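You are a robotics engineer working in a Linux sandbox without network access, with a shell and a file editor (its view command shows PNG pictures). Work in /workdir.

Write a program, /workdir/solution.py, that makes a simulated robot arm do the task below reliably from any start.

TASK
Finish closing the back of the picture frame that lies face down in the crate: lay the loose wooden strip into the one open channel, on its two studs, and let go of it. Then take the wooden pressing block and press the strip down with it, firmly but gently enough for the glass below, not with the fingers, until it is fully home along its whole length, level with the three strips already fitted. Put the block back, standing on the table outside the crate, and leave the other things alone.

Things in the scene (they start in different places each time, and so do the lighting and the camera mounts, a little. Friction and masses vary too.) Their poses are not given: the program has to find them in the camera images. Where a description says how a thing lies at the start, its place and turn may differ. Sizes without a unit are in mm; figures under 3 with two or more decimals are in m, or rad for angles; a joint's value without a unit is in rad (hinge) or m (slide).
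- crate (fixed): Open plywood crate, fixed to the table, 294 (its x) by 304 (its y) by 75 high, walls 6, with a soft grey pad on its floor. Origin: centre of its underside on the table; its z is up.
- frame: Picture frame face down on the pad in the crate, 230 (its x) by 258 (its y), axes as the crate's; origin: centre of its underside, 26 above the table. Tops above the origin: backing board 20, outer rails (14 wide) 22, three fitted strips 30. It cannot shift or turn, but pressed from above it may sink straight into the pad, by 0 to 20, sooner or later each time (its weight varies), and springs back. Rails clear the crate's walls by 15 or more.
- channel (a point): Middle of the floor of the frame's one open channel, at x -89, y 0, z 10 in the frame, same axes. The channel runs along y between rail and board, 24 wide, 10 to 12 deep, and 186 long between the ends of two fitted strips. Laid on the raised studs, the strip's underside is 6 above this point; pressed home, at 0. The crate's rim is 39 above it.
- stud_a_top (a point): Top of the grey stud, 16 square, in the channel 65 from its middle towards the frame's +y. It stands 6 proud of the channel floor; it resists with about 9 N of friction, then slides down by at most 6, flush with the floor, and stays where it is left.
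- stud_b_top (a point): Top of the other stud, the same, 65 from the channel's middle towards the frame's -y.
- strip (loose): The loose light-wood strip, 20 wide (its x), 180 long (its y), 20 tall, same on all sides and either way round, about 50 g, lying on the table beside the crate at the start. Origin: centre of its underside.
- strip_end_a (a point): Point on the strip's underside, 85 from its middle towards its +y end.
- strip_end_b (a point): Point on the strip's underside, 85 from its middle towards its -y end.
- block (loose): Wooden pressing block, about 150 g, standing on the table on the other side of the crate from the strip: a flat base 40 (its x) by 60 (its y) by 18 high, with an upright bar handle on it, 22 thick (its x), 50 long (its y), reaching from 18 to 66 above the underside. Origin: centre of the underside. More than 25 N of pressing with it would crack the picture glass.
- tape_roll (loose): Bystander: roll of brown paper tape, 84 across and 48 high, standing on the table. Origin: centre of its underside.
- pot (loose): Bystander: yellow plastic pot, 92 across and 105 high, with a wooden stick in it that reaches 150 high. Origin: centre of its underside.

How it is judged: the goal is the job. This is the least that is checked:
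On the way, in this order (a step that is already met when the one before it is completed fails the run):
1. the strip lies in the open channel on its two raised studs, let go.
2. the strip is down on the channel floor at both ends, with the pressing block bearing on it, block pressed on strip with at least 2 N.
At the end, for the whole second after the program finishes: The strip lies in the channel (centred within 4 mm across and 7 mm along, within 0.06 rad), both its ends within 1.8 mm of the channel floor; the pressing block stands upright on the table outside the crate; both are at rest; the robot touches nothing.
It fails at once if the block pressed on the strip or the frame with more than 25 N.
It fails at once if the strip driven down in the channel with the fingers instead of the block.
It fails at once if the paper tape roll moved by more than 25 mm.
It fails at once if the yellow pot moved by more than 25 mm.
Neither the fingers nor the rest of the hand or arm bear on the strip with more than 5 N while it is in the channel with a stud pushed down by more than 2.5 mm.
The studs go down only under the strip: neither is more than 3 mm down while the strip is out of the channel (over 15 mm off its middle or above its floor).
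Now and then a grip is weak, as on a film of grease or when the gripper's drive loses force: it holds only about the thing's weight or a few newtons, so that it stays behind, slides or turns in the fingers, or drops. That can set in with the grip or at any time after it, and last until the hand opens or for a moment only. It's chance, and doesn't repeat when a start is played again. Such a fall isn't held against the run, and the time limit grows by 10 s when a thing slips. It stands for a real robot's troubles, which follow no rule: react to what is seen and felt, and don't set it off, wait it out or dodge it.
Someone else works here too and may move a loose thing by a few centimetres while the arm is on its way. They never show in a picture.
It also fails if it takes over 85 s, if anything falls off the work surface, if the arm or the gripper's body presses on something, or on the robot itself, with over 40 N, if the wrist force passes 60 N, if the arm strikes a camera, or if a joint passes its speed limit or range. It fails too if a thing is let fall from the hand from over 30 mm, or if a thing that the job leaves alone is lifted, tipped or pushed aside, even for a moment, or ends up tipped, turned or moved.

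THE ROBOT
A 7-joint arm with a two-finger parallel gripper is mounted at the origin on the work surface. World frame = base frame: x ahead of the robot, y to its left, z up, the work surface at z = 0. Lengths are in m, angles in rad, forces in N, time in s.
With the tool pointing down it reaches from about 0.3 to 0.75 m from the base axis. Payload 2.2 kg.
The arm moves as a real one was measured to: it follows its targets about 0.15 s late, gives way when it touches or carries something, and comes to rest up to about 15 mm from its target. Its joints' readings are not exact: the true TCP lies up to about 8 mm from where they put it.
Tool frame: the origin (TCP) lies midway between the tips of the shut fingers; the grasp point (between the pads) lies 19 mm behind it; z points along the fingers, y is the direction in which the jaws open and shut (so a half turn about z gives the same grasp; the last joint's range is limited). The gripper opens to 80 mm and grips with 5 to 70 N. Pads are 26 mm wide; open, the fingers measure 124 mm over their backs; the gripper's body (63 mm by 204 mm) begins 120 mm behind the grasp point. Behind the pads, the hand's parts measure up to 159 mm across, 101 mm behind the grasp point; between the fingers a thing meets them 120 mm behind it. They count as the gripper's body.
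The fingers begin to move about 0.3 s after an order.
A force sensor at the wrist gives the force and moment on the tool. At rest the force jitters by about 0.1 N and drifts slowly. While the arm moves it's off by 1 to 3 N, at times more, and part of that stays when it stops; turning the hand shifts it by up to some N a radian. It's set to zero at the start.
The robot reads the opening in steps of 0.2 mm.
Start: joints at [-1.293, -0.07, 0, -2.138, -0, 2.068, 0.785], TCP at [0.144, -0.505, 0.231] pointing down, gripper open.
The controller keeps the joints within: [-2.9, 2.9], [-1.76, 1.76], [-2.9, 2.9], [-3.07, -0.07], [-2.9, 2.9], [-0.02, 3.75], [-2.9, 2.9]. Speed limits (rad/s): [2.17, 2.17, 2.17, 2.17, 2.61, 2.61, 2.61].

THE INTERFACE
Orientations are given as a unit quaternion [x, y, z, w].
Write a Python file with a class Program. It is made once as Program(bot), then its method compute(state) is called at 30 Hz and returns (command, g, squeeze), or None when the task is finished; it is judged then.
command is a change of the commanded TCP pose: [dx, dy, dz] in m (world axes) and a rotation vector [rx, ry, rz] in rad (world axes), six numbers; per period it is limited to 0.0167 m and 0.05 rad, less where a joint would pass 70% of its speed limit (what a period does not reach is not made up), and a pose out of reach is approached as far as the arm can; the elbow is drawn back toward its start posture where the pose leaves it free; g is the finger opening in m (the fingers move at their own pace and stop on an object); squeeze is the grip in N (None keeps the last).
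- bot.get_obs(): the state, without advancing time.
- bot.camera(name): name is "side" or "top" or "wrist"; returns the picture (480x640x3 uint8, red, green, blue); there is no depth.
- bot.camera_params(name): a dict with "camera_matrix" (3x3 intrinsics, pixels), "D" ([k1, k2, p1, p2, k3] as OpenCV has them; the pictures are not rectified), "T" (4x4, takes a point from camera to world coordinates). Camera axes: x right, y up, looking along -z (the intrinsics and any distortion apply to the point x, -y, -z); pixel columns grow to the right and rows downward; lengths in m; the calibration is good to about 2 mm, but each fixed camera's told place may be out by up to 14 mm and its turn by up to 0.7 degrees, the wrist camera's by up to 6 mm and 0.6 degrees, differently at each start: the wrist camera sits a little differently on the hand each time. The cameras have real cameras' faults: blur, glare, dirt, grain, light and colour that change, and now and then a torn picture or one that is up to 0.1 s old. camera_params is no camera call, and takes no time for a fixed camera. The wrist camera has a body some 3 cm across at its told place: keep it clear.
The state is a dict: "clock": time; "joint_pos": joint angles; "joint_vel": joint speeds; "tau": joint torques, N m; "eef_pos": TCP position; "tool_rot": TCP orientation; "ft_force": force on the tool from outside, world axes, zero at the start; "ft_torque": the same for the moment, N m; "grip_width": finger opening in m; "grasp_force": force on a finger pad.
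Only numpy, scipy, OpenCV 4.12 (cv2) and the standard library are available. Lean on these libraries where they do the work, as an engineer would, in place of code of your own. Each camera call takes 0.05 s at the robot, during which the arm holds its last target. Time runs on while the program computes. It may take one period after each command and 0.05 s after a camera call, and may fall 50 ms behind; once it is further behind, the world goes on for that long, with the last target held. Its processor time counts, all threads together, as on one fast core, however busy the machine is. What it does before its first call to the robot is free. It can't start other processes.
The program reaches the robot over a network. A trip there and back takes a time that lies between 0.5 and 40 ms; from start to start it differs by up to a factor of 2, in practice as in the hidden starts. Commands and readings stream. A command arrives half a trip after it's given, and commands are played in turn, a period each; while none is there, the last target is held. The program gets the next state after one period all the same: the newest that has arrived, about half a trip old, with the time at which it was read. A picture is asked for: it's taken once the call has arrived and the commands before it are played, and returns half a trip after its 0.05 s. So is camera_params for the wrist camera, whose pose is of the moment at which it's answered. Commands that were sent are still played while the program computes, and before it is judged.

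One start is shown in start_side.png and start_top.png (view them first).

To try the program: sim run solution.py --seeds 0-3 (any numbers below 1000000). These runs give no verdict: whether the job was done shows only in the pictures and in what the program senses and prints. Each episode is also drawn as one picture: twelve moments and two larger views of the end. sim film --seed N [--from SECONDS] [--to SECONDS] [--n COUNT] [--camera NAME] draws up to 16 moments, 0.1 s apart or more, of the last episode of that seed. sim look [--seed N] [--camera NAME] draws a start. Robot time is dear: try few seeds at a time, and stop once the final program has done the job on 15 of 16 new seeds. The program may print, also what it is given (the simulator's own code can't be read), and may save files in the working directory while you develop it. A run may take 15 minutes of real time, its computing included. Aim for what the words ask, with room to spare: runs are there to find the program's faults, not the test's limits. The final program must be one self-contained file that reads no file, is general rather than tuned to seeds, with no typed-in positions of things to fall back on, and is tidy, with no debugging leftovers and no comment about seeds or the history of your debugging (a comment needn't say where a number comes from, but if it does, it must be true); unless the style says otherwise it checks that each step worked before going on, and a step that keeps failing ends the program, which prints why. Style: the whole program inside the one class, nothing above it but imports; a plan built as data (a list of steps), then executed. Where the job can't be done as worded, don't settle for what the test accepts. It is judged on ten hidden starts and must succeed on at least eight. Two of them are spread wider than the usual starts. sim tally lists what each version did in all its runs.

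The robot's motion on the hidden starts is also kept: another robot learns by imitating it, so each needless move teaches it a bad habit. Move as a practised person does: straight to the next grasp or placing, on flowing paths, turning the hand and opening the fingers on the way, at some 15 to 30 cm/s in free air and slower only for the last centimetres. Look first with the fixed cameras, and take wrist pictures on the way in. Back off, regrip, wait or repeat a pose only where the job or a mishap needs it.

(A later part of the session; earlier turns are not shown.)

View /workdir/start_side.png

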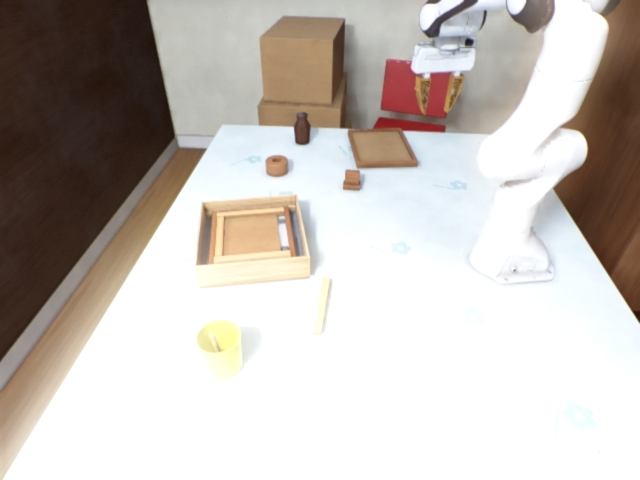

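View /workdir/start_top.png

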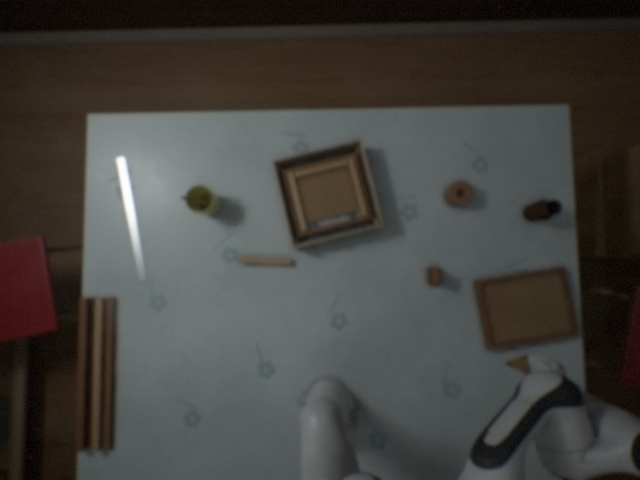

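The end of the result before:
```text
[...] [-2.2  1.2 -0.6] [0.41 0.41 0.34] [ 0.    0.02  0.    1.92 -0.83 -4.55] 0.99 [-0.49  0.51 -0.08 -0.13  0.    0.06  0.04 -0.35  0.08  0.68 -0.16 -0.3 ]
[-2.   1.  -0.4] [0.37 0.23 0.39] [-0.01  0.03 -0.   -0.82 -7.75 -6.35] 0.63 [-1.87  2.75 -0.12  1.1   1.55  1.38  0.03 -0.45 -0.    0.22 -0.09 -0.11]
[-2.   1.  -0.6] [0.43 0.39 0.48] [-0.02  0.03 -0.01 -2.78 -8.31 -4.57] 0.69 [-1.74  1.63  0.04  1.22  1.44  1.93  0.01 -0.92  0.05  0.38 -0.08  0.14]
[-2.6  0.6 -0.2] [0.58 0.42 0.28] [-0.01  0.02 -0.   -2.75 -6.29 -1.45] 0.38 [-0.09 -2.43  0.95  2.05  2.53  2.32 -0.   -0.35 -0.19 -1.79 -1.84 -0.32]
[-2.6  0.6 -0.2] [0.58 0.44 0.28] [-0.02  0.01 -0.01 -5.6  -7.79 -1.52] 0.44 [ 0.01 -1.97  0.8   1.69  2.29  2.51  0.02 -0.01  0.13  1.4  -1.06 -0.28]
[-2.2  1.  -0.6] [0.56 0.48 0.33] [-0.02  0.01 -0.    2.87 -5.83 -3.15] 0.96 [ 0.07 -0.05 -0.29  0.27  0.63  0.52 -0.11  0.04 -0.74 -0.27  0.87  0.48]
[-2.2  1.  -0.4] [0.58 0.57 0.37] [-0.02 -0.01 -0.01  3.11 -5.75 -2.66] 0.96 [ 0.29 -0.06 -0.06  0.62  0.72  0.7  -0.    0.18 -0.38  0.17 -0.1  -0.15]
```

```bash
cd /workdir; cat > solution.py <<'E'
import itertools
from types import SimpleNamespace

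import cv2
import numpy as np
from scipy.spatial.transform import Rotation


class Program:
    """Lays the loose strip in the frame's channel and presses it home with the block.

    Poses are 4x4 matrices. Steps are generators that yield one robot command per period.
    """

    class Mishap(Exception):
        """A step's check failed."""

    # Shapes: boxes (low corner, high corner) in the thing's own axes.
    STRIP = np.array([[[-10, -90, 0], [10, 90, 20]]]) / 1000
    BLOCK = np.array([[[-20, -30, 0], [20, 30, 18]], [[-11, -25, 18], [11, 25, 66]]]) / 1000
    CRATE = np.array([[[-147, -152, 0], [147, 152, 75]]]) / 1000
    SLOT = np.array([[[-12, -93, 5], [12, 93, 5]]]) / 1000
    FRAME_HEIGHT = 0.026
    CHANNEL = np.array([-0.089, 0.0, 0.010])
    STUD_RISE = 0.006
    CLEAR = 0.100  # height at which fingertips or a carried thing cross the crate's rim

    # Hand: axes of a gripping tool in the thing's axes, and finger geometry measured in wrist
    # pictures (tool x, distance out from the pad, tool z).
    GRIP_AXES = np.array([[0, 1, 0, 0], [1, 0, 0, 0], [0, 0, -1, 0], [0, 0, 0, 1.0]])
    FINGER_PAD = np.array([[-13, 0.4, -90], [-13, 0.4, 0], [10.7, 0.4, 0]]) / 1000
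    FINGER_BACK = np.array([[10.7, 3.5, 0], [10.7, 13.5, -18], [10.7, 21.8, -36],
                            [10.7, 29.3, -54], [10.7, 32.7, -68]]) / 1000
    FINGER_ROOT = np.array([[[-14, 0, -130], [14, 43, -78]]]) / 1000
    FINGER_HOLES = np.array([[13, 34.4, -121.6], [13, 4.5, -121.6]]) / 1000

    # Arm: modified DH rows (a, d, alpha), and its give, friction and lag as fitted to logged motion.
    LINKS = [(0, 0.333, 0), (0, 0, -90), (0, 0.316, 90), (0.0825, 0, 90), (-0.0825, 0.384, -90),
             (0, 0, 90), (0.088, 0, 90)]
    FLANGE = 0.107
    JOINT_STIFFNESS = np.diag([40, 30, 50, 25, 35, 25, 10.0])
    FLANGE_STIFFNESS = np.diag([750, 750, 750, 15, 15, 15.0])
    FRICTION = np.array([0.35, 1.6, 0.3, 0.8, 0.75, 0.8, 0.4])  # the share that is fed forward, N m
    LAG = 0.19
    DT = 1 / 30
    SPEED, TURN_RATE = 0.28, 1.1
    PRESS_FORCE = 21.0

    # What tells the inner side of an edge from the outer one.
    WOODEN, LIGHTER, DARKER = range(3)

    def __init__(self, bot):
        cv2.setNumThreads(1)
        self.bot = bot
        self.strip = SimpleNamespace(name="strip", shape=self.STRIP, width=0.020, grip_height=0.009,
                                     squeeze=35, pose=None)
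        self.block = SimpleNamespace(name="block", shape=self.BLOCK, width=0.022, grip_height=0.026,
                                     squeeze=60, pose=None)
        # (name, action, arguments, step to resume at after a mishap)
        self.plan = [
            ("look", self.survey, (), "look"),
            ("pick the strip", self.pick, (self.strip,), "pick the strip"),
            ("lay the strip", self.lay_strip, (), "pick the strip"),
            ("pick the block", self.pick, (self.block,), "pick the block"),
            ("press the strip", self.press_strip, (), "pick the block"),
            ("put the block back", self.return_block, (), "pick the block"),
        ]
        self.crate = self.frame = self.lens = self.mount = None
        self.held = self.in_hand = None
        self.opening, self.squeeze = 0.08, 20
        self.script = self.execute()

    def compute(self, state):
        self.state = state
        return next(self.script, None)

    def execute(self):
        self.start_servo()
        names = [step[0] for step in self.plan]
        failures = dict.fromkeys(names, 0)
        index = 0
        while index < len(self.plan):
            name, action, arguments, resume = self.plan[index]
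            try:
                yield from action(*arguments)
                index += 1
            except self.Mishap as mishap:
                failures[name] += 1
                print(f"{self.state['clock']:.1f} s, {name}: {mishap}")
                if failures[name] == 4:
                    print(f"Giving up: '{name}' keeps failing.")
                    return
                index = names.index(resume)
        print("Done: the strip is home and the block is back on the table.")

    # ------------------------------------------------------------------ steps

    def survey(self):
        """Find the things with the fixed cameras, and the wrist camera's place on the hand."""
        self.calibrate_wrist_camera()
        top, side = self.fixed_view("top"), self.fixed_view("side")
        self.find_crate(top)
        self.strip.pose = self.find_on_table(self.strip, top, side)
        self.block.pose = self.find_on_table(self.block, top, side)
        yield self.tick()

    def pick(self, thing):
        """Reach for a thing, following it with the wrist camera, and grip it."""
        self.held = None
        grip = self.pose((0, 0, thing.grip_height)) @ self.GRIP_AXES
        thing.pose = self.handier_way_round(thing.pose, self.frame @ self.pose(self.CHANNEL))
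        self.opening, self.squeeze = self.room_for_fingers(thing), thing.squeeze
        above = thing.shape[..., 2].max() - thing.grip_height + 0.018
        self.travel(self.raised(thing.pose @ grip, max(above + 0.03, self.CLEAR - thing.grip_height)))
        yield from self.run(until=0.35)
        self.spot(thing, self.wrist_view())
        self.glide(self.raised(thing.pose @ grip, self.goal[2] - (thing.pose @ grip)[2, 3]), 0.45)
        self.glide(self.raised(thing.pose @ grip, above), 0.65, delay=0.1)
        for _ in range(4):
            yield from self.run(until=0.05)
            if self.spot(thing, self.wrist_view()) < 0.012:
                break
            self.glide(self.raised(thing.pose @ grip, above), 0.5)
        self.glide(self.raised(thing.pose @ grip, above), 0.25)
        self.glide(thing.pose @ grip, 0.45 + 5 * above)
        if (yield from self.run_guarded(8.0)):
            yield from self.back_off(f"the fingers met something beside the {thing.name}")
        self.spot(thing, self.wrist_view(), search=False)
        miss = (np.linalg.inv(self.hand()) @ thing.pose @ grip)[:3, 3]
        if np.any(abs(miss) > (0.004, 0.004, 0.002)):
            self.glide(thing.pose @ grip, 0.25)
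            yield from self.run()
        yield from self.close_on(thing)

    def lay_strip(self):
        """Carry the strip to the channel, set it on the studs and let go."""
        seat = self.pose(self.CHANNEL + (0, 0, self.STUD_RISE))
        seat = np.linalg.inv(self.frame) @ self.handier_way_round(self.frame @ seat)
        self.travel(self.hand_for(self.frame @ seat, self.CLEAR - (self.frame @ seat)[2, 3]))
        yield from self.wait(0.5)
        self.check_grip(self.wrist_view())
        yield from self.run(until=0.25)
        self.spot_frame(self.wrist_view())
        self.glide(self.hand_for(self.frame @ seat, 0.055), 0.4)
        self.glide(self.hand_for(self.frame @ seat, 0.026), 0.6, delay=0.1)
        for _ in range(4):
            yield from self.run(until=-0.2)
            view = self.wrist_view()
            self.spot_frame(view)
            self.glide(self.hand_for(self.frame @ seat, 0.026), 0.3)
            yield from self.lower(self.hand_for(self.frame @ seat, -0.003), 0.025, 2.0)
            gap = (np.linalg.inv(self.frame @ seat) @ self.hand() @ self.in_hand)[2, 3]
            if gap < 0.0025:
                break
            self.glide(self.hand_for(self.frame @ seat, 0.026), 0.5)
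        else:
            raise self.Mishap("the strip does not enter the channel")
        yield from self.let_go(0.034)

    def press_strip(self):
        """Press on the middle of the strip until it is down."""
        home = self.pose(self.CHANNEL + (0, 0, 0.020))
        home = np.linalg.inv(self.frame) @ self.handier_way_round(self.frame @ home)
        self.travel(self.hand_for(self.frame @ home, self.CLEAR - (self.frame @ home)[2, 3]))
        yield from self.wait(0.5)
        self.check_grip(self.wrist_view())
        yield from self.run(until=0.25)
        self.glide(self.hand_for(self.frame @ home, 0.018), 0.55)
        yield from self.run(until=-0.1)
        self.spot_frame(self.wrist_view())
        yield from self.lower(self.hand_for(self.frame @ home, -0.006), 0.025, 2.0)
        yield from self.bear_down(self.PRESS_FORCE)

    def return_block(self):
        """Stand the block where it was taken from."""
        place = self.block.pose
        self.travel(self.hand_for(place, self.CLEAR))
        yield from self.run(until=0.3)
        self.glide(self.hand_for(place, 0.012), 0.8)
        yield from self.run(until=0.05)
        yield from self.lower(self.hand_for(place, -0.008), 0.03, 2.5)
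        yield from self.let_go(self.room_for_fingers(self.block))
        self.glide(self.raised(self.hand(), 0.07), 0.6)
        yield from self.run(until=-0.2)
        self.spot(self.block, self.wrist_view())

    # ------------------------------------------------------------------ handling

    def close_on(self, thing):
        self.opening = 0.0
        yield from self.wait(0.35)
        widths = [np.inf] * 3
        while len(widths) < 45 and not (widths[-3] - widths[-1] < 3e-4 and widths[-1] < thing.width + 0.004):
            yield self.tick()
            widths.append(self.state["grip_width"])
        if abs(widths[-1] - thing.width) > 0.004:
            yield from self.back_off(f"the fingers missed the {thing.name}")
        self.held = thing
        seen = (np.linalg.inv(self.hand()) @ thing.pose)[:3, 3]
        self.in_hand = self.pose(seen * (1, 0, 1)) @ self.GRIP_AXES

    def let_go(self, opening):
        self.held, self.opening = None, opening
        for _ in range(40):
            yield self.tick()
            if self.state["grip_width"] > opening - 0.006:
                break
        self.touching = False

    def back_off(self, reason):
        """Open, rise clear and report a mishap."""
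        yield from self.let_go(max(self.opening, 0.036))
        self.glide(self.raised(self.hand(), 0.08), 0.7)
        yield from self.run()
        raise self.Mishap(reason)

    def lower(self, target, speed, force):
        """Sink towards a hand pose, stopping at a touch; tells whether there was one."""
        self.glide(target, 0.15 + abs(self.goal[2] - target[2, 3]) / speed, ramp=0.15)
        return (yield from self.run_guarded(force))

    def bear_down(self, force):
        """From a light touch, press with a force until nothing gives any more, then ease off."""
        heights = []
        for _ in range(240):
            short = force - self.load()
            self.goal[2] -= np.clip(0.0025 * short, -0.03, 0.03) * self.DT
            yield self.tick()
            heights = heights + [self.state["eef_pos"][2]] if short < 1.0 else []
            if len(heights) > 8 and heights[-9] - heights[-1] < 1.5e-4:
                break
        for _ in range(90):
            self.goal[2] += 0.03 * self.DT
            yield self.tick()
            if self.load() < 1.0:
                break
        self.touching = False

    def handier_way_round(self, pose, then=None):
        """The pose or its half turn, whichever the hand reaches with less turning, now and next."""
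        def headings(target):
            bearing = np.arctan2(target[1, 3], target[0, 3])
            options = self.yaw(target @ self.GRIP_AXES) + np.pi * np.arange(-2, 3)
            return options[(options > bearing - 1.8) & (options < bearing + 3.3)]

        def turning(heading):
            return abs(heading - self.goal[3]) + (0 if then is None else 1.3 * min(abs(headings(then) - heading)))

        heading = min(headings(pose), key=turning)
        return pose @ self.pose(yaw=heading - self.yaw(pose @ self.GRIP_AXES))

    def room_for_fingers(self, thing):
        """The widest useful opening at which the fingers' backs clear the crate."""
        for opening in np.arange(0.054, 0.035, -0.002):
            out = opening / 2 + 0.038
            backs = self.corners(np.array([[-out, -0.013, 0], [out, 0.013, 0]]))
            if self.outside_crate(self.apply(thing.pose, backs)).min() > 0:
                break
        return opening

    def outside_crate(self, points):
        """How far points lie outside the crate's walls, seen from above."""
        local = self.apply(np.linalg.inv(self.crate), points)
        return (abs(local[..., :2]) - self.CRATE[0, 1, :2]).max(-1)

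    def hand_for(self, pose, rise):
        """The hand pose that brings the held thing to some height over a pose."""
        return self.raised(pose, rise) @ np.linalg.inv(self.in_hand)

    # ------------------------------------------------------------------ motion
    # The path (x, y, z, yaw, pitch, roll) is a sum of smooth strokes that overlap in time.

    def start_servo(self):
        self.sent = self.hand()
        self.goal = self.to_vector(self.sent)
        self.strokes = []
        self.trail = [np.r_[self.state["clock"], self.goal]]
        self.trim, self.slip = np.zeros(6), np.zeros(7)
        self.touching, self.tare = False, 0.0

    def glide(self, target, duration, delay=0.0, ramp=0.55):
        """Add a stroke that takes the end of the path to a hand pose."""
        change = self.to_vector(target) - self.goal
        duration = max(duration, 1.2 * np.linalg.norm(change[:3]) / self.SPEED,
                       1.2 * np.linalg.norm(change[3:]) / self.TURN_RATE)
        self.add_stroke(change, duration, delay, ramp)

    def add_stroke(self, change, duration, delay=0.0, ramp=0.55):
        self.strokes.append(SimpleNamespace(change=change, duration=duration, time=-delay,
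                                            ramp=min(ramp, duration / 2)))
        self.goal = self.goal + change
        self.touching = False

    def travel(self, target):
        """Lift, cross over to a hand pose and turn on the way, bowing out around the robot's base."""
        start, change = self.goal[:2], self.to_vector(target) - self.goal
        delay = 0.0
        if change[2] > 0:
            duration = 0.4 + 4 * change[2]
            self.add_stroke(change * (0, 0, 1, 0, 0, 0), duration)
            change[2], delay = 0.0, 0.6 * duration
        duration = 0.55 + max(np.linalg.norm(change[:3]) / self.SPEED, np.linalg.norm(change[3:]) / self.TURN_RATE)
        self.add_stroke(change, duration, delay)
        nearest = min(np.linspace(start, self.goal[:2], 11)[3:-3], key=np.linalg.norm)
        bow = np.r_[nearest * max(0.35 / np.linalg.norm(nearest) - 1, 0), np.zeros(4)]
        self.add_stroke(bow, duration / 2, delay, duration)
        self.add_stroke(-bow, duration / 2, delay + duration / 2, duration)

    def path_point(self):
        def eased(t, ramp):
            u = min(max(t, 0.0), ramp)
            return (u - ramp / np.pi * np.sin(np.pi * u / ramp)) / 2 + max(t - ramp, 0.0)

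        point = self.goal.copy()
        for s in self.strokes:
            cruise = s.duration - s.ramp
            point -= s.change * (1 - (eased(s.time, s.ramp) - eased(s.time - cruise, s.ramp)) / cruise)
        return point

    def time_left(self):
        return max((s.duration - s.time for s in self.strokes), default=0.0)

    def run(self, until=0.0):
        """Follow the path until so many seconds before its end."""
        yield from self.wait(self.time_left() - until)

    def wait(self, seconds):
        for _ in range(round(seconds / self.DT)):
            yield self.tick()

    def run_guarded(self, force):
        """Follow the path, but stop if something pushes the hand up; tells whether it did."""
        readings = [self.state["ft_force"][2]]
        for _ in range(round((self.time_left() + self.LAG) / self.DT)):
            yield self.tick()
            readings.append(self.state["ft_force"][2])
            self.tare = np.median(readings)
            if min(readings[-2:]) - self.tare > force:
                self.goal, self.strokes, self.touching = self.path_point(), [], True
                self.goal[2] = self.state["eef_pos"][2] - 0.001
                return True
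        return False

    def load(self):
        return self.state["ft_force"][2] - self.tare

    def tick(self):
        """Advance along the path by one period, making up for the arm's friction and sag."""
        if self.held and self.state["grip_width"] < self.held.width - 0.006:
            raise self.Mishap(f"the {self.held.name} slipped out of the fingers")
        before = self.to_pose(self.path_point())
        for stroke in self.strokes:
            stroke.time += self.DT
        self.strokes = [s for s in self.strokes if s.time < s.duration]
        point, now = self.path_point(), self.state["clock"]
        self.trail = self.trail[-20:] + [np.r_[now, self.trail[-1][1:]], np.r_[now + 0.8 * self.DT, point]]
        times, *track = np.transpose(self.trail)
        due = self.to_pose([np.interp(now - self.LAG, times, values) for values in track])
        target = self.to_pose(point)
        jacobian, give = self.arm_model()
        if self.touching:
            offset = give @ jacobian[2] * -max(self.load(), 0) * (1, 1, 0, 1, 1, 1)
        else:
            velocity = self.difference(target, before) / self.DT
            error = self.difference(due, self.hand())
            moving = 0.85 * self.state["joint_vel"]
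            wanted = np.linalg.pinv(jacobian) @ (velocity + 2 * error - jacobian @ moving) + moving
            self.slip += 0.6 * (np.tanh(wanted / 0.014) - self.slip)
            self.trim += 2 * error * self.DT / (1 + (np.linalg.norm(velocity[:3]) / 0.1) ** 2)
            offset = 0.33 * error
        command = self.difference(target, self.sent) + give @ (self.FRICTION * self.slip) + self.trim + offset
        command /= max(1, np.linalg.norm(command[:3]) / 0.014, np.linalg.norm(command[3:]) / 0.045)
        self.sent[:3, 3] += command[:3]
        self.sent[:3, :3] = cv2.Rodrigues(command[3:])[0] @ self.sent[:3, :3]
        return command, self.opening, self.squeeze

    def arm_model(self):
        """The TCP's Jacobian, and the TCP's displacement per unit of joint torque."""
        link, joints = np.eye(4), []
        for (a, d, alpha), angle in zip(self.LINKS, self.state["joint_pos"]):
            link = link @ self.twist([a, 0, 0, np.radians(alpha), 0, 0]) @ self.pose((0, 0, d), angle)
            joints.append(link)
        axes, origins = np.array(joints)[:, :3, 2], np.array(joints)[:, :3, 3]
        tcp, flange = (np.vstack([np.cross(axes, point - origins).T, axes.T])
                       for point in (self.state["eef_pos"], self.apply(link, (0, 0, self.FLANGE))))
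        return tcp, tcp @ np.linalg.inv(self.JOINT_STIFFNESS + flange.T @ self.FLANGE_STIFFNESS @ flange)

    # ------------------------------------------------------------------ finding things

    def find_crate(self, top):
        self.crate, score = self.best(self.match(top, self.CRATE, self.pose((0.5, 0, 0)), 0.35,
                                                 range(0, 90, 5), 0.01, 0.04))
        self.crate, score = self.best(self.match(top, self.CRATE, self.crate, 0.016, range(-3, 4), 0.004, 0.02))
        floor = self.raised(self.crate, self.FRAME_HEIGHT + self.CHANNEL[2])
        sides = [floor @ self.pose(yaw=k * np.pi / 2) @ self.pose(self.CHANNEL * (1, 1, 0)) for k in range(4)]
        channel, contrast = max((self.best(self.match(top, self.SLOT, side, 0.016, [0], 0.002, 0.012), sign=-1)
                                 for side in sides), key=lambda found: found[1])
        if score < 0.5 or contrast < 0.4:
            raise self.Mishap("no crate with an open channel in view")
        self.frame = channel @ self.pose(-self.CHANNEL)

    def find_on_table(self, thing, top, side):
        """Search the table within reach from above, and let the side camera second the candidates."""
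        step = 10 if thing is self.strip else 45
        found = self.match(top, thing.shape, self.pose((0.45, 0, 0)), 0.6, range(0, 180, step), 0.006, 0.025)
        radius = np.linalg.norm(found.places, axis=-1)
        found.scores[:, (self.outside_crate(found.places) < 0.01) | (abs(radius - 0.53) > 0.28)
                     | (found.places[..., 0] < 0.1)] = 0
        candidates = []
        for _ in range(3):
            pose, score = self.best(found)
            found.scores[:, np.linalg.norm(found.places - pose[:3, 3], axis=-1) < 0.06] = 0
            turns = range(-8, 9, 2) if thing is self.strip else range(0, 180, 12)
            close = self.match(top, thing.shape, pose, 0.009, turns, 0.003, 0.015)
            second = self.match(side, thing.shape, pose, 0.05, turns, 0.003, 0.015)
            close.scores += 0.7 * second.scores.max((1, 2), keepdims=True)
            pose, support = self.best(close)
            candidates.append((pose, (2 * score + support) / 3.7))
        pose, score = max(candidates, key=lambda candidate: candidate[1])
        if score < 0.55:
            raise self.Mishap(f"the {thing.name} is not in view")
        return pose

    def spot(self, thing, view, search=True):
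        """Update a thing's pose from a wrist picture; returns how far that moved it sideways."""
        pose = thing.pose
        if search:
            turns = range(-36, 37, 6) if thing is self.strip else range(-90, 90, 10)
            pose, _ = self.best(self.match(view, thing.shape, pose, 0.08, turns, 0.002, 0.012))
        for reaches in ((8, 4), (3, 2)):
            fit = self.fit(view, self.outline(view, thing.shape, pose), pose,
                           (0.01, 0.01, 0.004, 0.003, 0.003, 0.1), reaches)
            pose = fit.pose
        if fit.support < 0.5:
            raise self.Mishap(f"the wrist camera does not see the {thing.name}")
        shift = np.linalg.norm((pose - thing.pose)[:2, 3])
        thing.pose = pose
        return shift

    def check_grip(self, view):
        """Measure how the held thing sits in the fingers."""
        pose = view.hand @ self.in_hand
        fit = self.fit(view, self.outline(view, self.held.shape, pose), pose,
                       (0.001, 0.003, 0.001, 0.02, 0.003, 0.01), (5, 3, 2))
        self.in_hand = np.linalg.inv(view.hand) @ fit.pose

    def spot_frame(self, view):
        """Update the frame's pose from a wrist picture."""
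        view = SimpleNamespace(**{**vars(view), "free": view.free.copy()})
        if self.held:
            for box in self.held.shape:
                self.blank(view, self.apply(view.hand @ self.in_hand, self.corners(box)))
        edges = self.frame_edges(view)
        pose = self.slide(view, edges, self.frame, 0.03, range(-3, 4))
        fit = self.fit(view, edges, pose, (0.005, 0.005, 0.005, 0.006, 0.006, 0.03), (6, 3, 2))
        if fit.support < 0.45:
            raise self.Mishap("the wrist camera does not see the frame")
        self.frame = fit.pose

    def frame_edges(self, view):
        eye = self.apply(np.linalg.inv(self.frame), view.pose[:3, 3]) * 1000
        rail, board = (22 if eye[0] < -101 else 10), (20 if eye[0] > -77 else 10)
        lines = [((-115, -125, 22), (-115, 125, 22), (1, 0, 0), self.WOODEN),
                 ((-101, -88, rail), (-101, 88, rail), (-1, 0, 0), self.WOODEN),
                 ((-77, -88, board), (-77, 88, board), (1, 0, 0), self.WOODEN),
                 ((99, -88, 30), (99, 88, 30), (-1, 0, 0), self.LIGHTER)]
        for s in (-1, 1):
            lines += [((-113, 129 * s, 22), (90, 129 * s, 22), (0, -s, 0), self.WOODEN),
                      ((-98, 113 * s, 30), (98, 113 * s, 30), (0, -s, 0), self.LIGHTER),
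                      ((-98, 93 * s, 30), (98, 93 * s, 30), (0, s, 0), self.LIGHTER),
                      ((-100, 93 * s, 30), (-100, 113 * s, 30), (1, 0, 0), self.LIGHTER),
                      ((100, 93 * s, 30), (100, 113 * s, 30), (-1, 0, 0), self.LIGHTER)]
        return self.sample([(np.divide(a, 1000), np.divide(b, 1000), inward, cue) for a, b, inward, cue in lines], 0.005)

    def calibrate_wrist_camera(self):
        """Find the camera's shift from the fingers' screw holes, and its turn from their outline."""
        self.lens = self.bot.camera_params("wrist")
        self.mount = np.linalg.inv(self.hand(self.bot.get_obs())) @ self.lens["T"]
        view = self.wrist_view()
        view.free[:] = 1
        red = np.log(view.rgb[..., 0] + 0.03)
        spots = cv2.GaussianBlur(red, (0, 0), 6) - cv2.GaussianBlur(red, (0, 0), 2.5)
        holes = np.vstack([self.on_finger(self.FINGER_HOLES, -1), self.on_finger(self.FINGER_HOLES[1:], 1)])
        shift = np.zeros(3)
        for step in (0.001, 0.0002):
            shifts = shift + np.mgrid[-9:10, -9:10, -9:10].reshape(3, -1).T * step
            pixels = self.project(view, self.apply(view.hand, holes + shifts[:, None]))
            shift = shifts[self.read(spots, pixels).sum(1).argmax()]
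        pivot = self.FINGER_HOLES[0] * (1, 0, 1)
        lines = [(a, b, (0, side * inward, 0), self.DARKER)
                 for side in (-1, 1) for chain, inward in ((self.FINGER_PAD, 1), (self.FINGER_BACK, -1))
                 for a, b in itertools.pairwise(self.on_finger(chain, side) - pivot)]
        fit = self.fit(view, self.sample(lines, 0.002), view.hand @ self.pose(shift + pivot),
                       [1e-4] * 3 + [0.006] * 3, (5, 2, 2))
        if fit.support < 0.6:
            raise self.Mishap("the wrist camera does not see the fingers")
        self.mount = self.pose(pivot) @ np.linalg.inv(fit.pose) @ view.hand @ self.mount

    def on_finger(self, points, side):
        return (points + (0, self.state["grip_width"] / 2, 0)) * (1, side, 1)

    # ------------------------------------------------------------------ pictures

    def fixed_view(self, name):
        params = self.bot.camera_params(name)
        return self.make_view(self.bot.camera(name), params, params["T"])

    def wrist_view(self):
        """A wrist picture with the hand's pose at that moment and the fingers masked out."""
        before = self.bot.get_obs()
        image = self.bot.camera("wrist")
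        self.state = after = self.bot.get_obs()
        share = np.clip(1 - 0.05 / max(after["clock"] - before["clock"], 0.05), 0, 1)
        hand = self.to_pose((1 - share) * self.to_vector(self.hand(before)) + share * self.to_vector(self.hand(after)))
        view = self.make_view(image, self.lens, hand @ self.mount)
        view.hand = hand
        finger = np.vstack([self.FINGER_PAD, self.FINGER_BACK + (0.002, 0, 0), self.corners(self.FINGER_ROOT[0])])
        for side in (-1, 1):
            self.blank(view, self.apply(hand, self.on_finger(finger, side)))
        view.free[400:] = 0  # the gripper's body
        return view

    @staticmethod
    def make_view(image, params, camera):
        """A picture balanced on the table's colour, with a map of how wood-coloured each pixel is."""
        if np.any(params["D"]):
            image = cv2.undistort(image, params["camera_matrix"], params["D"])
        rgb = cv2.GaussianBlur(image.astype(np.float32), (0, 0), 0.8)
        pixels = rgb[::8, ::8].reshape(-1, 3)
        table = np.median(pixels[pixels[:, 2] >= np.percentile(pixels[:, 2], 70)], axis=0)
        rgb = cv2.transform(rgb, np.diag(1 / np.maximum(table, 1)))
        red, _, blue = cv2.split(rgb)
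        return SimpleNamespace(matrix=params["camera_matrix"], pose=camera @ np.diag([1, -1, -1, 1.0]), rgb=rgb,
                               wood=(red - blue) / (red + blue + 0.1), free=np.ones(red.shape, np.uint8))

    def blank(self, view, points):
        hull = cv2.convexHull(self.project(view, points).astype(np.int32))
        cv2.fillConvexPoly(view.free, hull, 0)
        cv2.polylines(view.free, [hull], True, 0, 5)

    def match(self, view, shape, guess, reach, turns, cell, rim):
        """Correlate a shape's silhouette with the wood map, over places and turns (degrees) near a guess."""
        centre, eye = guess[:3, 3], view.pose[:3, 3]
        level = centre[2] + shape[..., 2].max() / 2
        half = int((np.linalg.norm(shape[..., :2], axis=-1).max() + rim + 0.6 * np.ptp(shape[..., 2])) / cell)
        span = int(reach / cell)
        corner = centre - (span + half) * cell
        plane = np.array([[cell, 0, corner[0]], [0, cell, corner[1]], [0, 0, level], [0, 0, 1]])
        wood = cv2.warpPerspective(view.wood * view.free, view.matrix @ np.linalg.inv(view.pose)[:3] @ plane,
                                   (2 * (span + half) + 1,) * 2, flags=cv2.INTER_LINEAR | cv2.WARP_INVERSE_MAP)
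        wood = np.clip(wood, 0, 0.2)
        disc = cv2.getStructuringElement(cv2.MORPH_ELLIPSE, (2 * int(rim / cell) + 1,) * 2)
        poses, scores = [self.turned(guess, np.radians(turn)) for turn in turns], []
        for pose in poses:
            inside = np.zeros((2 * half + 1,) * 2, np.float32)
            for box in shape:
                rays = self.apply(pose, self.corners(box)) - eye
                flat = (eye + rays * (level - eye[2]) / rays[:, 2:] - centre)[:, :2] / cell + half
                cv2.fillConvexPoly(inside, cv2.convexHull((flat * 16).astype(np.int32)), 1, shift=4)
            window = cv2.dilate(inside, disc)
            area = window.sum()
            template = (cv2.GaussianBlur(inside, (0, 0), 0.8) - inside.sum() / area) * window
            product, total, squares = (cv2.matchTemplate(a, b, cv2.TM_CCORR) for a, b in
                                       ((wood, template), (wood, window), (wood * wood, window)))
            spread = np.sqrt(squares - total ** 2 / area + area * 0.015 ** 2)
            scores.append(product / spread / np.linalg.norm(template))
        y, x = np.mgrid[-span:span + 1, -span:span + 1] * cell
        return SimpleNamespace(scores=np.array(scores), poses=poses, places=centre + np.dstack([x, y, 0 * x]))

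    @staticmethod
    def best(found, sign=1):
        turn, row, column = np.unravel_index((sign * found.scores).argmax(), found.scores.shape)
        pose = found.poses[turn].copy()
        pose[:3, 3] = found.places[row, column]
        return pose, sign * found.scores[turn, row, column]

    def slide(self, view, edges, guess, reach, turns):
        """Shift and turn a model whose edges run along its x and y to where they show most contrast."""
        shifts = np.arange(-reach, reach, 0.001)
        results = []
        for turn in turns:
            pose, offset, total = guess @ self.pose(yaw=np.radians(turn)), np.zeros(3), 0
            for axis in (0, 1):
                use = edges.inward[:, axis] != 0
                points = edges.points[use, None] + shifts[:, None] * np.eye(3)[axis]
                contrast, _ = self.contrast(view, self.project(view, self.apply(pose, points)), edges.cue[use],
                                            np.sign(edges.inward[use, axis, None]))
                profile = np.convolve(np.minimum(contrast, 0.05).sum(0), [1, 2, 2, 2, 1], "same")
                offset[axis], total = shifts[profile.argmax()], total + profile.max()
            results.append((total, pose @ self.pose(offset)))
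        return max(results, key=lambda result: result[0])[1]

    def contrast(self, view, pixels, cue, step):
        """Edge strength along rows of pixels that lead inwards by a step each, and where it is visible."""
        colour = np.gradient(self.read(view.rgb, pixels), axis=1)
        wood = np.gradient(self.read(view.wood, pixels), axis=1)
        free = self.read(view.free, pixels) > 0
        rise = np.choose(cue[:, None], [3 * wood, colour.mean(2), -colour[..., 2]]) / step
        return np.sqrt(np.maximum(rise, 0) * np.linalg.norm(colour, axis=2) / abs(step)) * free, free

    def fit(self, view, edges, guess, spread, reaches):
        """Pull a model's edges onto the picture's, searching fewer pixels each round.

        spread is how far the guess may be off, along and about the model's own axes.
        """
        def pixels(change, offset=0.0):
            return self.project(view, self.apply(guess @ self.twist(change * spread), edges.points + offset))

        change = np.zeros(6)
        for reach in reaches:
            at = pixels(change)
            normal = (pixels(change, 1e-3 * edges.along) - at) @ [[0, 1], [-1, 0]]
            inward = ((pixels(change, 1e-3 * edges.inward) - at) * normal).sum(1)
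            normal *= (np.sign(inward) / np.linalg.norm(normal, axis=1))[:, None]
            steps = np.arange(-reach - 1, reach + 1.1, 0.5)
            contrast, free = self.contrast(view, at[:, None] + steps[:, None] * normal[:, None], edges.cue, 0.5)
            peak = steps[(contrast * np.exp(-(steps / reach / 2) ** 2)).argmax(1)]
            near = contrast ** 4 * (abs(steps - peak[:, None]) < 1.6) + 1e-20
            offset = near @ steps / near.sum(1)
            visible = free[:, abs(steps) <= 2].all(1)
            found = visible & (contrast.max(1) > 0.012)
            slope = np.transpose([((pixels(change + d) - at) * normal).sum(1) for d in np.eye(6) * 1e-3]) * 1e3
            update = np.zeros(6)
            for scale in np.geomspace(reach, max(0.6, reach / 5), 5):
                weighted = slope.T * found / (1 + ((offset - slope @ update) / scale) ** 2) ** 2 / 2
                update = np.linalg.solve(weighted @ slope + np.eye(6), weighted @ offset - change)
            change += update
        residual = offset - slope @ update
        agree = found & (abs(residual) < 1.3)
        return SimpleNamespace(pose=guess @ self.twist(change * spread), support=agree.sum() / max(visible.sum(), 12),
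                               residual=residual, found=found, visible=visible)

    def outline(self, view, shape, pose):
        """Edge samples on a shape's silhouette."""
        corners = [self.corners(box) for box in shape]
        pixels = [self.project(view, self.apply(pose, c)).astype(np.float32) for c in corners]
        lines = []
        for c, p in zip(corners, pixels):
            ring = c[cv2.convexHull(p, returnPoints=False).ravel()]
            lines += [(a, b, c.mean(0) - (a + b) / 2, self.WOODEN) for a, b in zip(ring, np.roll(ring, 1, axis=0))]
        edges = self.sample(lines, 0.003)
        hulls = [cv2.convexHull(p) for p in pixels]
        outer = [all(cv2.pointPolygonTest(hull, p, True) < 0.1 for hull in hulls)
                 for p in self.project(view, self.apply(pose, edges.points))]
        return SimpleNamespace(**{key: values[outer] for key, values in vars(edges).items()})

    @staticmethod
    def sample(lines, step):
        """Points along lines given as (start, end, inward direction, cue)."""
        rows = []
        for index, (a, b, inward, cue) in enumerate(lines):
            length = np.linalg.norm(b - a)
            along = (b - a) / length
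            rows += [(a + along * s, along, inward, cue, index)
                     for s in np.linspace(0.002, length - 0.002, max(2, int(length / step)))]
        return SimpleNamespace(**dict(zip(("points", "along", "inward", "cue", "line"), map(np.array, zip(*rows)))))

    @staticmethod
    def project(view, points):
        rays = (points - view.pose[:3, 3]) @ view.pose[:3, :3] @ view.matrix.T
        return rays[..., :2] / rays[..., 2:]

    @staticmethod
    def read(image, pixels):
        return cv2.remap(image, pixels.astype(np.float32), None, cv2.INTER_LINEAR)

    # ------------------------------------------------------------------ geometry

    def hand(self, state=None):
        state = state or self.state
        return self.twist(np.r_[state["eef_pos"], Rotation.from_quat(state["tool_rot"]).as_rotvec()])

    @staticmethod
    def to_vector(hand):
        """A hand pose as a path point, its yaw within the turn that the last joint can make."""
        yaw, pitch, roll = Rotation.from_matrix(hand[:3, :3] * (1, -1, -1)).as_euler("ZYX")
        lowest = np.arctan2(hand[1, 3], hand[0, 3]) - 0.75 * np.pi
        return np.r_[hand[:3, 3], lowest + (yaw - lowest) % (2 * np.pi), pitch, roll]

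    @staticmethod
    def to_pose(vector):
        hand = np.eye(4)
        hand[:3, :3], hand[:3, 3] = Rotation.from_euler("ZYX", vector[3:]).as_matrix() * (1, -1, -1), vector[:3]
        return hand

    @staticmethod
    def difference(a, b):
        return np.r_[a[:3, 3] - b[:3, 3], Rotation.from_matrix(a[:3, :3] @ b[:3, :3].T).as_rotvec()]

    @staticmethod
    def twist(values):
        pose = np.eye(4)
        pose[:3, :3], pose[:3, 3] = cv2.Rodrigues(np.array(values[3:], float))[0], values[:3]
        return pose

    def pose(self, place=(0, 0, 0), yaw=0.0):
        return self.twist([*place, 0, 0, yaw])

    def raised(self, pose, rise):
        return self.pose((0, 0, rise)) @ pose

    def turned(self, pose, angle):
        return self.pose(pose[:3, 3], angle) @ self.pose(-pose[:3, 3]) @ pose

    @staticmethod
    def yaw(pose):
        return np.arctan2(pose[1, 0], pose[0, 0])

    @staticmethod
    def apply(pose, points):
        return np.asarray(points) @ pose[:3, :3].T + pose[:3, 3]

    @staticmethod
    def corners(box):
        return np.array(list(itertools.product(*box.T)))
E
cat > wrap.txt <<'E'

import pickle, time, traceback
Base = Program
class Program(Base):
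    def __init__(s, bot):
        s.L=[];s.F=[];s.V=[];s.calls=[]
        np.set_printoptions(precision=1,suppress=True,linewidth=170)
        super().__init__(bot)
    def compute(s, st):
        try: r=super().compute(st)
        except Exception: print(traceback.format_exc()); r=None
        if r is not None: s.L.append((st,s.path_point(),s.sent.copy(),s.touching,s.tare,s.opening))
        if r is None or (st['clock']>20 and len(s.L)%600==0):
            s.fn=getattr(s,'fn','d/run_%d.pkl'%(time.time()*1e6));print(s.fn)
            if r is None:
                for c in('side','top'): s.fixed_view(c)
            pickle.dump(dict(L=s.L,F=s.F,V=s.V,mount=s.mount,frame=s.frame,crate=s.crate),open(s.fn,'wb'))
        return r
    def make_view(s,im,p,T):
        v=Base.make_view(im,p,T);v.id=len(s.V);s.V.append(dict(im=im,p=p,T=T,st=s.state,in_hand=s.in_hand,held=s.held and s.held.name,frame=s.frame,strip=s.strip.pose,block=s.block.pose));return v
    def fit(s,view,edges,guess,*a,**k):
        import sys
        f=super().fit(view,edges,guess,*a,**k);s.F.append(dict(id=view.id,who=sys._getframe(1).f_code.co_name,edges=vars(edges),guess=guess,fit=vars(f),uv=s.project(view,s.apply(f.pose,edges.points))));return f
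    def lower(s,*a):
        r=yield from super().lower(*a)
        T=np.linalg.inv(s.frame@s.pose(s.CHANNEL))@s.hand()@s.in_hand
        print('%.1f lower'%s.state['clock'],r,T[:3,3]*1e3,Rotation.from_matrix(T[:3,:3]).as_euler('ZYX',degrees=True),'z %.1f'%((s.hand()@s.in_hand)[2,3]*1e3));return r
E
cat > go.sh <<'E'
cd /workdir; cat solution.py wrap.txt $2 > dev.py; sim run dev.py --seeds $1 > o.txt; python3 - <<'P'
import re,os
t=open('o.txt').read()
for part in re.split(r'(?m)^(?=seed \d+:)',t):
    m=re.search(r'seed (\d+):.*?(d/run_\d+.pkl)',part,re.S)
    if m: os.rename(m[2],f'd/r{m[1]}.pkl')
print(re.sub(r' *d/run_.*\n|  printed:\n|\(forces smoothed.*limit\)','',t))
P
E
cat > show.py <<'E'
import pickle,sys,cv2,numpy as np
from plot import plot
from solution import Program as P
from scipy.spatial.transform import Rotation as R
np.set_printoptions(precision=1,suppress=True,linewidth=190)
d=pickle.load(open(f'd/r{sys.argv[1]}.pkl','rb'));L=d['L'];p=P(None)
t=np.array([l[0]['clock'] for l in L]);X=np.array([p.to_vector(p.hand(l[0])) for l in L]);C=np.array([l[1] for l in L])
E=X-np.array([np.interp(t-.22,t,c) for c in C.T]).T
plot(t,[('z',np.minimum(np.c_[X[:,2],C[:,2]],.14)*1e3),('speed',np.linalg.norm(np.gradient(X[:,:3],t,axis=0),axis=1)),('err mm',np.clip(E[:,:3]*1e3,-6,6)),('err deg',np.clip(np.degrees(E[:,3:]),-2,2)),('F',[l[0]['ft_force'] for l in L]),('w,grip',[(l[0]['grip_width']*1e3,l[0]['grasp_force']) for l in L])],'pics/a.png',H=200)
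ims=[]
for i,v in enumerate(d['V']):
    if v['p']['camera_matrix'][0,0]>300 or i==0: continue
    im=v['im'][30:400,170:560];im=cv2.resize(np.clip(im*(230/np.percentile(im,95)),0,255).astype(np.uint8),None,fx=1.25,fy=1.25,interpolation=cv2.INTER_CUBIC)
    for f in {f['who']:f for f in d['F'] if f['id']==i}.values():
        g=f['fit'];k=f['edges']['line']
        for u,r,ok,vis in zip(f['uv'],g['residual'],g['found'],g['visible']):
            if vis: cv2.circle(im,tuple((((u-(170,30)+.5)*1.25-.5)*8).astype(int).tolist()),6,(0,200,0) if ok and abs(r)<1.3 else (255,0,0),-1,cv2.LINE_AA,3)
        T=g['pose']
        if f['who']=='check_grip':T=np.linalg.inv(f['guess'])@T
        print(i,'%.1f'%v['st']['clock'],f['who'],T[:3,3]*1e3,R.from_matrix(T[:3,:3]).as_euler('ZYX',degrees=True),'%.2f'%g['support'],np.array([np.median(g['residual'][m]) if (m:=(k==j)&g['found']).any() else np.nan for j in np.unique(k)]))
    cv2.putText(im,'%d %.1f'%(i,v['st']['clock']),(5,20),0,.6,(0,0,255),2);ims.append(im)
ims=ims[:20];ims+=[ims[0]*0]*(-len(ims)%4)
cv2.imwrite('pics/b.png',np.vstack([np.hstack(ims[i:i+4]) for i in range(0,len(ims),4)])[...,::-1])
E
bash go.sh 0; python3 show.py 0
```

View /workdir/pics/a.png

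View /workdir/pics/b.png

```text
seed 0: ran (28.71 s, 0.63 s of it while the program computed)
  peaks : {'wrist_N': 19.23, 'joint_speed': 0.38}
    10.2 lower False [ 0.1 -0.5  3.8] [ 0.1  0.  -0.1] z 46.2
    19.0 lower True [ 0.  -0.2 16.3] [-0.  -0.1 -0. ] z 59.0
    25.6 lower True [-177.4  188.1  -47. ] [-21.9  -0.1  -0.7] z -2.4
    Done: the strip is home and the block is back on the table.
seed 0 drawn, picture: /workdir/pics/film_26_0.png
1 run

3 2.9 spot [ 612.3 -198.4    4.6] [-90.9  -0.1  -0. ] 1.00 [ 0.1  0.2 -0.3  0.1  0.3 -0.2]
4 3.8 spot [ 609.4 -198.4    2.7] [-91.6  -0.1  -0. ] 0.75 [-1.   0.1 -0.1 -0.1  0.6  0.5]
5 4.7 spot [ 609.2 -198.4    3.7] [-91.6  -0.1  -0. ] 0.79 [-0.3  0.  -0.   0.4  0.2  1.5]
6 6.1 check_grip [-0.4 -0.5 -0.1] [ 0. -0. -0.] 0.51 [0.  0.  nan nan 2.8 2.5]
7 7.7 spot_frame [560.3  77.4  33.4] [-51.5   0.    0.4] 0.95 [-0.1 -0.   1.3  0.   2.1  1.6 -1.7  nan  nan -0.4  0.7 -0.  -0.5 -1.1]
8 8.7 spot_frame [559.3  78.   32.5] [-51.4  -0.    0.6] 0.97 [-0.3 -0.5  nan -0.   1.5  0.9 -0.5  nan  nan -0.2  0.8  0.  -1.6 -0.9]
9 12.3 spot [546.1 406.6  -2. ] [-74.  -0.   0.] 0.96 [-0.1  0.5 -0.1  0.4 -0.   0.2  1.  -0.2  1.2]
10 13.2 spot [542.9 405.5  -4.8] [-74.6  -0.    0. ] 0.86 [-0.   0.   0.1  nan  0.  -0.   0.3 -0.2  1.6]
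11 14.2 spot [541.9 404.2  -2.3] [-73.4  -0.    0.1] 0.90 [ 0.2  0.1  0.6 -0.9 -0.  -0.   1.5  1.3 -0.8  0.7]
12 15.9 check_grip [0.4 0.4 0.1] [-0.  0. -0.] 1.00 [-0.2 -0.1  nan  nan -0.1  0.1  nan  nan -0.3  nan]
13 17.9 spot_frame [559.7  78.   33. ] [-51.5  -0.2   0.8] 0.94 [-0.4 -0.8  1.8  0.   1.   0.3 -0.6  nan  nan -0.3  0.8 -0.  -1.2 -0.4]
14 27.2 spot [543.3 404.6  -5.3] [-73.9  -0.    0.1] 0.95 [-0.5  0.1  0.1  nan  0.   0.1  0.1 -0.2  1.2]
```

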